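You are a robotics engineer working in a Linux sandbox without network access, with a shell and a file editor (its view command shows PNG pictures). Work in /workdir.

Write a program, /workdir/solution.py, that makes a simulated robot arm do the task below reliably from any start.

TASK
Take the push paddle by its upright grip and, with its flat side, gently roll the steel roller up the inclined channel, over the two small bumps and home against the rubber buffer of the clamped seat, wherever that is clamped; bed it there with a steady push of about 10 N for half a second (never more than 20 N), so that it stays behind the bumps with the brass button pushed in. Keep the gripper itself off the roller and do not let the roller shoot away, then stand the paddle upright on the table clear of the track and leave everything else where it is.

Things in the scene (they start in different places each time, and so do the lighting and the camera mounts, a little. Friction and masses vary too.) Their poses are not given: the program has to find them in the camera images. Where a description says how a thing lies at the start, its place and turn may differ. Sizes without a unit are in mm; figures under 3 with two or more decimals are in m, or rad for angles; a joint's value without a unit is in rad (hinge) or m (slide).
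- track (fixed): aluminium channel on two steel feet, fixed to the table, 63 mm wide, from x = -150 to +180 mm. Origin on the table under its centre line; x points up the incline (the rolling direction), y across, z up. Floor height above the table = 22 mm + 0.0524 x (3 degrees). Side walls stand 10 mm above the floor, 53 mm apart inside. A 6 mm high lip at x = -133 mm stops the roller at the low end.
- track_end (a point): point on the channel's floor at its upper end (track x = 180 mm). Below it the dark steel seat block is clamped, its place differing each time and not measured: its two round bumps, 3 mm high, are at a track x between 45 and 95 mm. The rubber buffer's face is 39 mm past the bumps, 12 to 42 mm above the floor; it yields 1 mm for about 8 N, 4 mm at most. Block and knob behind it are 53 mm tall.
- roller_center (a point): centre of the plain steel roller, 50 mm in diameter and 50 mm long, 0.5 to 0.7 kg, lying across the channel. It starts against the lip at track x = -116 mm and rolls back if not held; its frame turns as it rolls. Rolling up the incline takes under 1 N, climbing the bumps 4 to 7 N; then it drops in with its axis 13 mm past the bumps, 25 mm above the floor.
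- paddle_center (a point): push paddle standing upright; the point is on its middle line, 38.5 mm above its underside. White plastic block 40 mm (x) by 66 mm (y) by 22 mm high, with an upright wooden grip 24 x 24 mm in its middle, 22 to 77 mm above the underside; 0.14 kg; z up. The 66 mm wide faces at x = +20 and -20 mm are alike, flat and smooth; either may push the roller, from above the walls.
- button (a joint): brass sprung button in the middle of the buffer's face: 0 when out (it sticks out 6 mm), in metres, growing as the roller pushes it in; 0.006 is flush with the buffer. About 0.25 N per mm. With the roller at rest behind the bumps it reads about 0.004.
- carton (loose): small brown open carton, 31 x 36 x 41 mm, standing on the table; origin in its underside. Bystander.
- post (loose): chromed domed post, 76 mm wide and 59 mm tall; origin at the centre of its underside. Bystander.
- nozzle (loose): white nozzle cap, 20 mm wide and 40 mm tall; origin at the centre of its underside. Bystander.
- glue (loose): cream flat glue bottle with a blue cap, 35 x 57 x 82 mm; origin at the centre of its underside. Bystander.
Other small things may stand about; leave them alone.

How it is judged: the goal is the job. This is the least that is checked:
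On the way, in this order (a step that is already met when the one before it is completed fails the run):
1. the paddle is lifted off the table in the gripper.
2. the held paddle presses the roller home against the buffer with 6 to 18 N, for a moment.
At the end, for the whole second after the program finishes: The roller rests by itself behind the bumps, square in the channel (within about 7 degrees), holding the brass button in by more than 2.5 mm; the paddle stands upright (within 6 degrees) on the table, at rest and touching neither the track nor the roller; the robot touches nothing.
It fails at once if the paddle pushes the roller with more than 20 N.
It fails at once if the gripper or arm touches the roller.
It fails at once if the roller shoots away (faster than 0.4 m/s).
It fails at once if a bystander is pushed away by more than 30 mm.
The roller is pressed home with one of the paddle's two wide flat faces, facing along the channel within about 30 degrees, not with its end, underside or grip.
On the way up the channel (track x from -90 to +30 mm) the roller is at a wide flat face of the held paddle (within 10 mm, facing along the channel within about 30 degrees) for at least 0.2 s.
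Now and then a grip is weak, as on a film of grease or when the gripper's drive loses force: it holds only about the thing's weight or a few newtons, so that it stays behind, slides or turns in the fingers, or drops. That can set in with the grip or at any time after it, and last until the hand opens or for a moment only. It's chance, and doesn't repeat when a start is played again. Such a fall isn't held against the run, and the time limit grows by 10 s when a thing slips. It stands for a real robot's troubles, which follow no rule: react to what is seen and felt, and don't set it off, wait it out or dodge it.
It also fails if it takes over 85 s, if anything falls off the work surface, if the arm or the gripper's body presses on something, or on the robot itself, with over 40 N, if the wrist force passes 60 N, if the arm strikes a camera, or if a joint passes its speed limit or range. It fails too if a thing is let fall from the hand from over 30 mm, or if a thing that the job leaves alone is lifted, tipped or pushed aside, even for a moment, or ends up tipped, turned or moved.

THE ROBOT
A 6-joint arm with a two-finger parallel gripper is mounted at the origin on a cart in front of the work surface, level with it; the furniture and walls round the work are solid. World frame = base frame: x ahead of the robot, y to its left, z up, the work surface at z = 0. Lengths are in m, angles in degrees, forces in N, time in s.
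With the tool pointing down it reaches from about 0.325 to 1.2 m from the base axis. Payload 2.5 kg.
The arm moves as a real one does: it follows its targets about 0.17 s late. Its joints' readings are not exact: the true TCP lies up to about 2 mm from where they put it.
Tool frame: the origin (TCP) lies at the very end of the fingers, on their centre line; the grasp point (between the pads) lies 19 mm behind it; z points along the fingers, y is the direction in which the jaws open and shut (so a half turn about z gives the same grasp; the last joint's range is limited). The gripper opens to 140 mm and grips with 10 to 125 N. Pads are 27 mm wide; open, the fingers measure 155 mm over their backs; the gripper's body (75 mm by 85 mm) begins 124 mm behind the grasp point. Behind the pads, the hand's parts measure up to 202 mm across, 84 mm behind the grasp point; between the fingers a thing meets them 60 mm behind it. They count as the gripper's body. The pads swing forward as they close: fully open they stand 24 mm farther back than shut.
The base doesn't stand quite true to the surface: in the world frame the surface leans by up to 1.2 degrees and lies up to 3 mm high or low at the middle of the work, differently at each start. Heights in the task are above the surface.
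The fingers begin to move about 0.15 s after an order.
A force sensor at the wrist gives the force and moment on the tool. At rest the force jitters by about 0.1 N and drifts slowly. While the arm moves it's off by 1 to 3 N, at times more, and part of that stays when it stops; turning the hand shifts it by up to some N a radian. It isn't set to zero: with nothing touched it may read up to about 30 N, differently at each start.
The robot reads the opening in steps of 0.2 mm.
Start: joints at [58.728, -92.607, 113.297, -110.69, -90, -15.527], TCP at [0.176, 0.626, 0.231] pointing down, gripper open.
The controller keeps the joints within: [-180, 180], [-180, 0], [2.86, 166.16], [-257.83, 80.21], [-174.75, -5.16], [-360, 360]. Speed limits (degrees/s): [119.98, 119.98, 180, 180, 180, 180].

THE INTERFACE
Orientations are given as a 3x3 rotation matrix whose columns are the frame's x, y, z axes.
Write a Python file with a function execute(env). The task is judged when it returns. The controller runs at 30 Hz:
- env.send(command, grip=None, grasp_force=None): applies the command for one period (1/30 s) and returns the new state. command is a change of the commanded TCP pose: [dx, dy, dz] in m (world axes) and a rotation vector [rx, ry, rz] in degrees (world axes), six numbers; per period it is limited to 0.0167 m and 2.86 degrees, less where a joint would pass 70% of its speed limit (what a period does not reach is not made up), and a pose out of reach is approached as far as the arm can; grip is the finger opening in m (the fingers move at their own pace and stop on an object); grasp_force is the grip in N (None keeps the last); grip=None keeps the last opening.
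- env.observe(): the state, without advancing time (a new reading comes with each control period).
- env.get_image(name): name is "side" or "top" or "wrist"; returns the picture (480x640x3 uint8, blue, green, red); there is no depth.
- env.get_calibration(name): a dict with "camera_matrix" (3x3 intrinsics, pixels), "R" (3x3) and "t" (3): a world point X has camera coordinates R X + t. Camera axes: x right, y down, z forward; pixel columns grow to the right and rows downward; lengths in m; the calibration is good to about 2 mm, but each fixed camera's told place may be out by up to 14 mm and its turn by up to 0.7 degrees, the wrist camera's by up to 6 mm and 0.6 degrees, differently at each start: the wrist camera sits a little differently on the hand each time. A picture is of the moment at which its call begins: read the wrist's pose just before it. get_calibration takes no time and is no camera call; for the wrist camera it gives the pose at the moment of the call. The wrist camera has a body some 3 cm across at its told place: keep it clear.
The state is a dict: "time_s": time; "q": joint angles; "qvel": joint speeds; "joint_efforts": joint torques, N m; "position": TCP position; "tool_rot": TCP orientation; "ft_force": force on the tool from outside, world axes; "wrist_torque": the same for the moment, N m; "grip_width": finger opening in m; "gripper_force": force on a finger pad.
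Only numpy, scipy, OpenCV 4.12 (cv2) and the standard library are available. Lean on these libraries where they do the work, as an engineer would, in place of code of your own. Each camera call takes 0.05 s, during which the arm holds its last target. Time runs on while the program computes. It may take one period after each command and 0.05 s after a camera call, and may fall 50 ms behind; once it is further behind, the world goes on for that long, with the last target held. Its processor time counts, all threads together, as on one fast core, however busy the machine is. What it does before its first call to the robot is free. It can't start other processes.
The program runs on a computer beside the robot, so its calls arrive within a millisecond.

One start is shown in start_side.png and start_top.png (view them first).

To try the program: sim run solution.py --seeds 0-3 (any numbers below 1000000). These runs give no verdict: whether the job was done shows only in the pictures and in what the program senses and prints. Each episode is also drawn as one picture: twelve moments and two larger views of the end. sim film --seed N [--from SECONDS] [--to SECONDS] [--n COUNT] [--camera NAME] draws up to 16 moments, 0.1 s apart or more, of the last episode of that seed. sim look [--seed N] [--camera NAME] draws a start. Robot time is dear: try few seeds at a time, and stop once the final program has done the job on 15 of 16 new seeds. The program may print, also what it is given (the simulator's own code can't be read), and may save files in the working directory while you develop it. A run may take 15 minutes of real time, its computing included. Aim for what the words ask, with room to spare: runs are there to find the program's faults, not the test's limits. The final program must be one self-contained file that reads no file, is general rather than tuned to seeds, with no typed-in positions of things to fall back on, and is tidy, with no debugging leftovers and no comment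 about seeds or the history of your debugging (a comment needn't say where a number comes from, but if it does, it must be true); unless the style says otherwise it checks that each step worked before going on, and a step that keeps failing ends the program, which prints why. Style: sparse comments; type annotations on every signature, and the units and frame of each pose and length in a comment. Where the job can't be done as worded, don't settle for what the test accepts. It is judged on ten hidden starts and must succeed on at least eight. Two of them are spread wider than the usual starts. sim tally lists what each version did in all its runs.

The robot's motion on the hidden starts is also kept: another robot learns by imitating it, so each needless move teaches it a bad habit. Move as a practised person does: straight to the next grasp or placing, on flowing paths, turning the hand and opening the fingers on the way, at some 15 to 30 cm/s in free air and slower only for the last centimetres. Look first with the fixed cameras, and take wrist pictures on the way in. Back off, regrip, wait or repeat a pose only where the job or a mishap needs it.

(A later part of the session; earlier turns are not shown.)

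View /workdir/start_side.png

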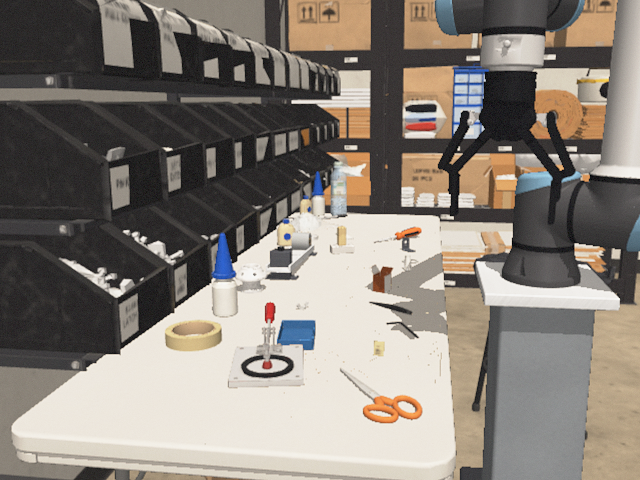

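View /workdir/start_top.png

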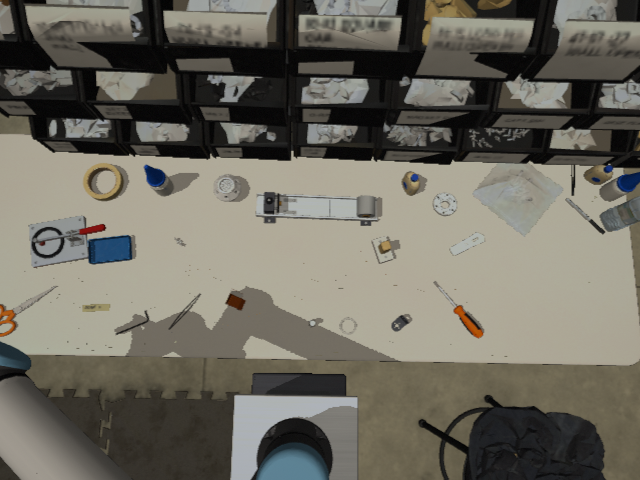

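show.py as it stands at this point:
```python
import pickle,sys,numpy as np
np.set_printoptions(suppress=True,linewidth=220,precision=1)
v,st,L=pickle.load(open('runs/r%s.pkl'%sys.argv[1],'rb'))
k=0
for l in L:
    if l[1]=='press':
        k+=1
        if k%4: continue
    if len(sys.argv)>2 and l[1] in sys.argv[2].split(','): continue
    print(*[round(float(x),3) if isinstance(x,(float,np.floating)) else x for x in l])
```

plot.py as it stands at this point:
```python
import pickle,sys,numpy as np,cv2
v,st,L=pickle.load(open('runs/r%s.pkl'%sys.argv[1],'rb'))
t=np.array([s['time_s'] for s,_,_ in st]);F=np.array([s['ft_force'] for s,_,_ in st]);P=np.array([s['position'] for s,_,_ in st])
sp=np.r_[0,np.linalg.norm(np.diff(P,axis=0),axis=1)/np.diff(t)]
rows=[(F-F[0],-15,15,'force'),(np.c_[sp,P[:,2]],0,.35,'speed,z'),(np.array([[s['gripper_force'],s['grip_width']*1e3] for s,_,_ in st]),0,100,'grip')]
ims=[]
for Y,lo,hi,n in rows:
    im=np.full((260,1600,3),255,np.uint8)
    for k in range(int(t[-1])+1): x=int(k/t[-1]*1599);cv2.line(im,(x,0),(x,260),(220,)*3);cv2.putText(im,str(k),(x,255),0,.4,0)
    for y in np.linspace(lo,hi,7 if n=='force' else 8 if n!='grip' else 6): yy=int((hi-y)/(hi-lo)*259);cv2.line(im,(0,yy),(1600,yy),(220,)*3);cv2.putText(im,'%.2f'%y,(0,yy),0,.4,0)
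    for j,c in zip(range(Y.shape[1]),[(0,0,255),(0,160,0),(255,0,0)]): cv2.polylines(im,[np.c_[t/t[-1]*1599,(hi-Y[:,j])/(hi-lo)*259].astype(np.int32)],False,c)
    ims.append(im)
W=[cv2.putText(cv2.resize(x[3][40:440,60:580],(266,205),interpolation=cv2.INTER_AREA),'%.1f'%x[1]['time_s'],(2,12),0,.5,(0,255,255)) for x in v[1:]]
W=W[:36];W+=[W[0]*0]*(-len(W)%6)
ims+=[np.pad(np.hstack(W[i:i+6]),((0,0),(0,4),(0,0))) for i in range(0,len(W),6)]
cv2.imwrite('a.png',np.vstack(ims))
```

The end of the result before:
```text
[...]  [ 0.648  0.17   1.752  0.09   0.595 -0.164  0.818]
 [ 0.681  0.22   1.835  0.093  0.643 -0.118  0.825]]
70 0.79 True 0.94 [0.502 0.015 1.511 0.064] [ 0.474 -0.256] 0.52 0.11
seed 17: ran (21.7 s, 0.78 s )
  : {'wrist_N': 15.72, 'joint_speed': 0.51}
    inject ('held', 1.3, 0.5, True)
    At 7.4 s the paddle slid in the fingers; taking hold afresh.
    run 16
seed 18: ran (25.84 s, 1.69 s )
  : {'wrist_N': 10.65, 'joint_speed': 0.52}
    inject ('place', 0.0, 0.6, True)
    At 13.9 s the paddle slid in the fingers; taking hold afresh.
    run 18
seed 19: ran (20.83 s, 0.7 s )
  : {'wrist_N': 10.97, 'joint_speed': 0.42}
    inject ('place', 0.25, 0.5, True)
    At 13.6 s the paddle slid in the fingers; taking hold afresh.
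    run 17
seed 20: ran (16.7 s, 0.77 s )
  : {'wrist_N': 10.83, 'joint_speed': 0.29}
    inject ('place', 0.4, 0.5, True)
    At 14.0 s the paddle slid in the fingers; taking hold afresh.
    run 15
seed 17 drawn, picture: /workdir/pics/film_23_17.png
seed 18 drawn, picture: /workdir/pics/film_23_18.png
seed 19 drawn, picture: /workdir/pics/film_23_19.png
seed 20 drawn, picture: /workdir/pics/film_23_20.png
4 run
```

```bash
cd /workdir; for i in 16 18 17 15; do echo == $i; python3 show.py $i press,update,change | paste -sd'|' ; done; python3 plot.py 17; cp a.png b.png; python3 plot.py 18
```

View /workdir/a.png

```text
== 16
5.683 held [ 0.1 -0.2 43.3] [ 2.9 -1.6] 4.043 31.952 23.129|5.683 carry 0.038 0.034 0.0|7.0 INJECT ('held', 1.3, 0.5, True)|7.817 slipped 27.842 [ 507.1 -163.3   33. ] 59.0 0.022|8.017 touch True [ 507.4 -163.4   32.7]|8.433 settled True 0.772 [ 0.7  2.1 -0.   0.  -0.  13.5]|9.817 held [-0.2 -0.1 43.2] [ 2.1 -2.3] 4.509 31.933 23.129|9.817 carry 0.012 0.078 0.0|17.05 seated 0.718 0.0 [21.6 33.3 21.7 20.6 24.6 44.9 71.4 38.4]|17.05 place [410.1  56.9   0. ] 0.045|19.05 touch True [410.   56.8   0.2]|20.4 final 0.826 [ 0.3 -0.2 -0.9 -1.8 -4.6 -3.9]
== 18
5.8 held [ 0.1 -0.2 43.2] [ 2.7 -1.6] 3.841 32.126 22.9|5.8 carry 0.038 0.034 0.0|13.683 seated 0.509 2.0 [16.  17.3 17.  15.5 16.1 18.  21.2 50.9]|13.683 place [556.  -42.9   0. ] 0.044|13.683 INJECT ('place', 0.0, 0.6, True)|15.083 slipped 16.792 [458.1 -31.4  43.4] 59.0 0.022|15.583 touch True [453.2 -30.1  42.4]|16.0 settled False 0.557 [0. 0. 0. 0. 0. 0.]|17.017 search False 0.382 [  -9.     2.3 1000.   234.7 -197.5   -3.3]|17.575 search False 0.49 [-133.1  552.4  822.9  243.8 -224.6    8.9]|18.792 search False 0.571 [  -9.     2.3 1000.   449.2  -30.5   -1.7]|18.908 search True 0.672 [-171.5  -24.7  984.9  464.8  -29.    30.6]|21.425 held [-0.2 -0.1 43.1] [1.9 0.1] 1.131 33.631 22.9|21.425 place [555.8 -49.8   0. ] 0.043|23.192 touch True [555.7 -49.8   2.9]|24.542 final 0.775 [ 0.5 -0.8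 -0.5  5.2 -3.2 12. ]
== 17
5.367 held [ 0.1 -0.2 43.2] [ 2.4 -1.8] 3.963 31.957 22.9|5.367 carry 0.038 0.034 0.0|12.967 seated 0.659 -2.0 [16.9 21.9 15.1 17.  20.1 29.1 65.1 32.3]|12.967 place [559.1 130.4   0. ] 0.044|13.283 INJECT ('place', 0.25, 0.5, True)|14.017 slipped 34.0 [507.9 145.9  44.3] 59.0 0.022|14.783 settled True 0.941 [  4.4 -17.1  -0.    0.   -0.  -49. ]|16.567 held [-0.2 -0.  43.2] [ 2.6 -1.2] 3.28 31.78 23.129|16.567 place [560.7 135.9   0. ] 0.02|18.183 touch True [560.5 135.9  -0.1]|19.533 final 0.944 [ 0.2 -0.1 -0.4 -0.6 -3.9 -1. ]
== 15
5.817 held [-0.2 -0.1 43.2] [ 1.2 -2.9] 4.696 31.623 23.129|5.817 carry 0.005 0.094 0.0|13.1 seated 0.303 -1.0 [16.  19.1 14.  14.3 15.4 20.6 30.3 20.7]|13.1 place [444.1 -92.5   0. ] 0.045|13.517 INJECT ('place', 0.4, 0.5, True)|15.4 search True 0.865 [  -4.8    4.7 1000.   433.3  -91.8   -1. ]
```

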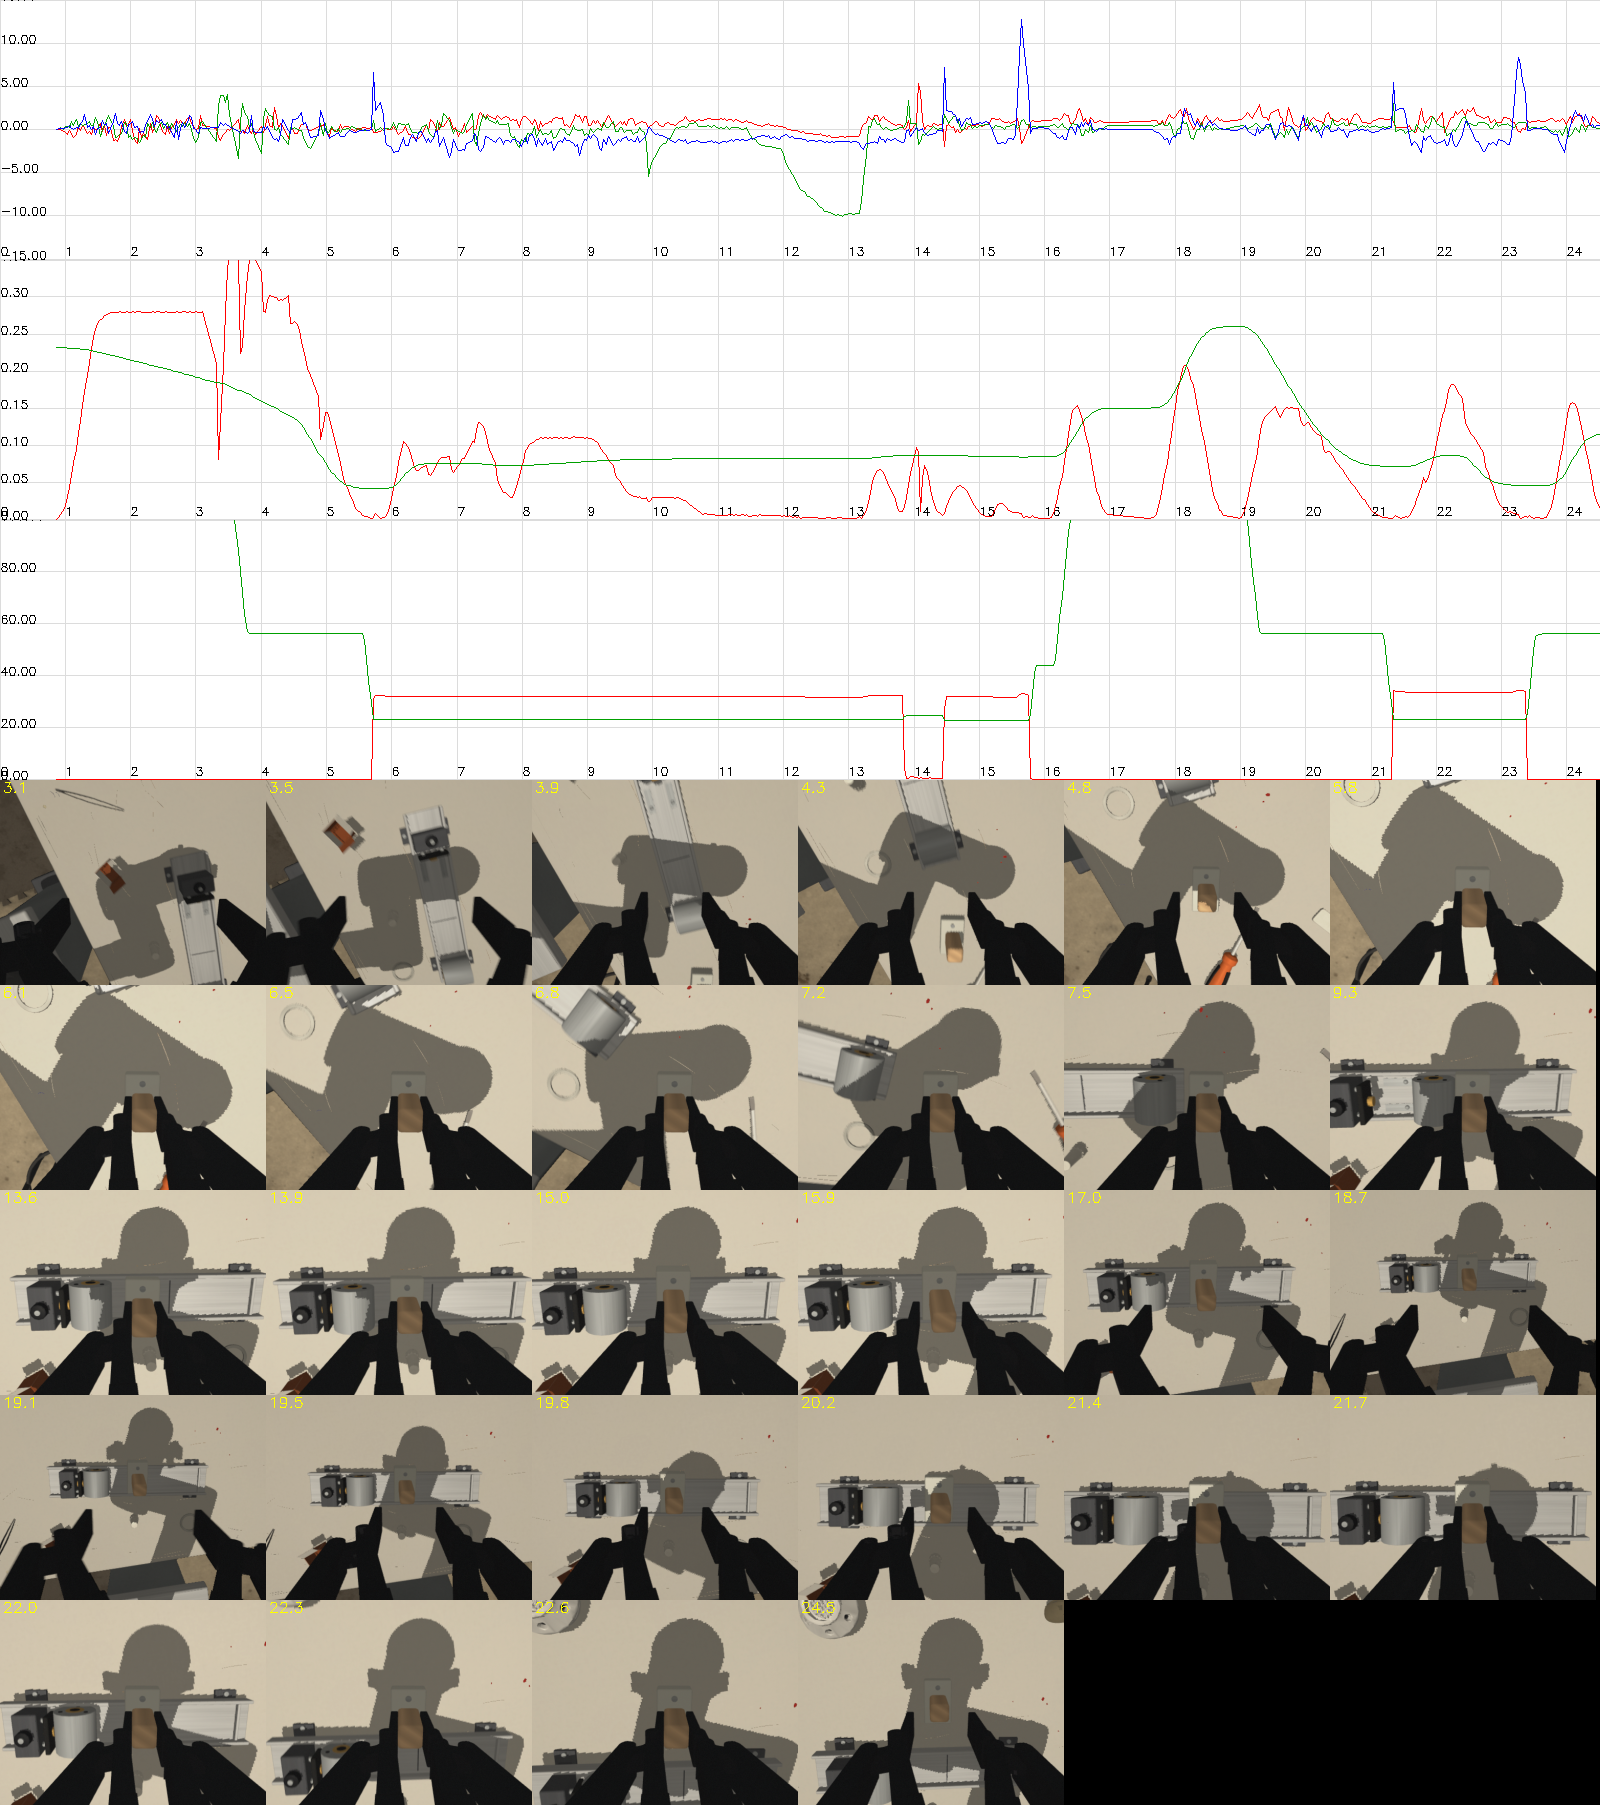

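```bash
cd /workdir; cat > summ.py <<'E'
import pickle,sys,numpy as np
np.set_printoptions(suppress=True,linewidth=220,precision=1)
for r in range(int(sys.argv[1]),int(sys.argv[2])+1):
    v,st,L=pickle.load(open('runs/r%d.pkl'%r,'rb'))
    g=lambda k:[l for l in L if l[1]==k]
    t=np.array([s['time_s'] for s,_,_ in st]);P=np.array([s['position'] for s,_,_ in st]);dt=np.diff(t)
    tr=[l[3] for l in g('update') if l[2]=='track'];p=g('press')
    print(r,'t0 %.2f gap %.2f vmax %.2f'%(t[0],dt.max(),(np.linalg.norm(np.diff(P,axis=0),axis=1)/dt).max()),'track',np.round(np.array(tr)*10),'press %.1f/%.1f @%.1f'%(p[-1][2],max(x[2] for x in p),p[-1][3]) if p else '','seat',[(round(float(l[2]),2),round(float(l[3]),1)) for l in g('seated')],'touch',[(l[2],round(float(l[3][2]),1)) for l in g('touch')],'carry',[round(float(l[3]),3) for l in g('carry')+g('place')],'sag',[round(float(l[4]),1) for l in g('held') if r>14], 'chg %.1f'%max([max(abs(l[2]),abs(l[3])) for l in g('change') if r>4]+[0]),'fin',[round(l[2],2) for l in g('final') if r>0])
E
python3 summ.py 0 18
```

```text
0 t0 0.17 gap 0.08 vmax 0.33 track [8. 7. 7. 7. 7. 6.] press 9.7/9.7 @0.4 seat [(0.53, -0.8)] touch [(True, 2.2)] carry [0.034, 0.045] sag [] chg 0.0 fin []
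1 t0 0.70 gap 0.13 vmax 0.32 track [5. 7. 6. 7. 6.] press 10.2/10.5 @0.8 seat [(0.53, -0.9)] touch [(True, -1.3)] carry [0.034, 0.046] sag [] chg 0.0 fin [0.55]
2 t0 0.49 gap 0.20 vmax 0.41 track [6. 7. 6. 7. 8.] press 10.0/10.0 @1.0 seat [(0.58, -1.1)] touch [(True, -0.9)] carry [0.094, 0.045] sag [] chg 0.0 fin [0.52]
3 t0 0.34 gap 0.19 vmax 0.39 track [7. 7. 7. 7. 7. 0.] press 10.1/10.1 @0.9 seat [(0.71, -1.3)] touch [(True, -0.6)] carry [0.034, 0.046] sag [] chg 0.0 fin [0.65]
4 t0 0.47 gap 0.17 vmax 0.37 track [6. 7. 6. 6. 0. 0.] press 10.2/10.5 @1.6 seat [(0.63, 0.0)] touch [(False, 5.0), (True, -0.0)] carry [0.094, 0.094, 0.045] sag [] chg 0.0 fin [0.82]
5 t0 0.28 gap 0.14 vmax 0.30 track [8. 9. 8. 8. 7.] press 10.2/10.4 @0.6 seat [(0.63, -1.9)] touch [(True, 0.8)] carry [0.034, 0.045] sag [] chg 0.0 fin [0.93]
6 t0 0.25 gap 0.13 vmax 0.32 track [7. 8. 8. 9. 7. 7.] press 10.1/10.6 @1.2 seat [(0.74, -1.1)] touch [(True, 0.2)] carry [0.034, 0.044] sag [] chg 0.3 fin [0.94]
7 t0 0.23 gap 0.30 vmax 0.45 track [8. 9. 8. 9. 8.] press 10.2/10.3 @1.2 seat [(0.73, -0.7)] touch [(True, 1.3)] carry [0.034, 0.046] sag [] chg 0.5 fin [0.95]
8 t0 0.55 gap 0.22 vmax 0.29 track [8. 8. 9. 8. 0. 0.] press 10.1/10.3 @0.3 seat [(0.68, -1.6)] touch [(True, -2.8)] carry [0.034, 0.044] sag [] chg 0.1 fin [0.84]
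9 t0 0.85 gap 0.08 vmax 0.30 track [8. 8. 8. 8. 0. 0.] press 10.3/10.5 @1.1 seat [(0.64, -1.1)] touch [(True, 0.3)] carry [0.034, 0.045] sag [] chg 0.6 fin [0.83]
10 t0 0.35 gap 0.08 vmax 0.30 track [7. 6. 6. 6. 7.] press 10.5/10.5 @1.7 seat [(0.59, -0.4)] touch [(False, 0.5), (False, 0.7), (False, 0.9), (True, -0.9)] carry [0.034, 0.034, 0.034, 0.034, 0.044] sag [] chg 0.2 fin [0.92]
11 t0 0.30 gap 0.08 vmax 0.30 track [9. 9. 9. 9. 0. 0.] press 10.3/10.5 @0.5 seat [(0.69, -1.4)] touch [(True, 34.0), (True, -2.3)] carry [0.034, 0.034, 0.046] sag [] chg 0.3 fin [0.94]
12 t0 0.29 gap 0.08 vmax 0.29 track [7. 8. 8. 8. 6.] press 10.2/10.4 @-0.7 seat [(0.23, 0.0), (0.43, -2.4)] touch [(False, 33.8), (True, 0.0)] carry [0.034, 0.046] sag [] chg 5.9 fin [0.92]
13 t0 0.31 gap 0.08 vmax 0.30 track [7. 7. 8. 7. 0.] press 10.4/10.5 @-1.0 seat [(0.58, -1.4)] touch [(True, 38.2), (True, -0.2)] carry [0.034, 0.045] sag [] chg 0.3 fin [0.82]
14 t0 0.35 gap 0.13 vmax 0.32 track [5. 5. 6. 5. 5.] press 10.2/10.6 @4.3 seat [(0.38, 0.0), (0.48, 2.7)] touch [(False, 1.3), (False, 34.1), (True, 2.3)] carry [0.094, 0.094, 0.046, 0.046] sag [] chg 11.6 fin [0.89]
15 t0 0.80 gap 0.13 vmax 0.32 track [8. 7. 7. 6. 7.] press 10.4/10.7 @0.6 seat [(0.3, -1.0)] touch [] carry [0.094, 0.045] sag [4.7] chg 30.1 fin []
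16 t0 0.68 gap 0.22 vmax 0.41 track [7. 9. 8. 8. 7. 0.] press 10.2/10.3 @0.9 seat [(0.72, 0.0)] touch [(True, 32.7), (True, 0.2)] carry [0.034, 0.078, 0.045] sag [4.0, 4.5] chg 21.7 fin [0.83]
17 t0 0.62 gap 0.19 vmax 0.40 track [6. 4. 5. 5. 6. 0.] press 10.3/10.6 @0.5 seat [(0.66, -2.0)] touch [(True, -0.1)] carry [0.034, 0.044, 0.02] sag [4.0, 3.3] chg 10.5 fin [0.94]
18 t0 0.87 gap 0.64 vmax 0.38 track [7. 6. 6. 6. 7.] press 10.3/10.5 @3.0 seat [(0.51, 2.0)] touch [(True, 42.4), (True, 2.9)] carry [0.034, 0.044, 0.043] sag [3.8, 1.1] chg 6.8 fin [0.77]
```

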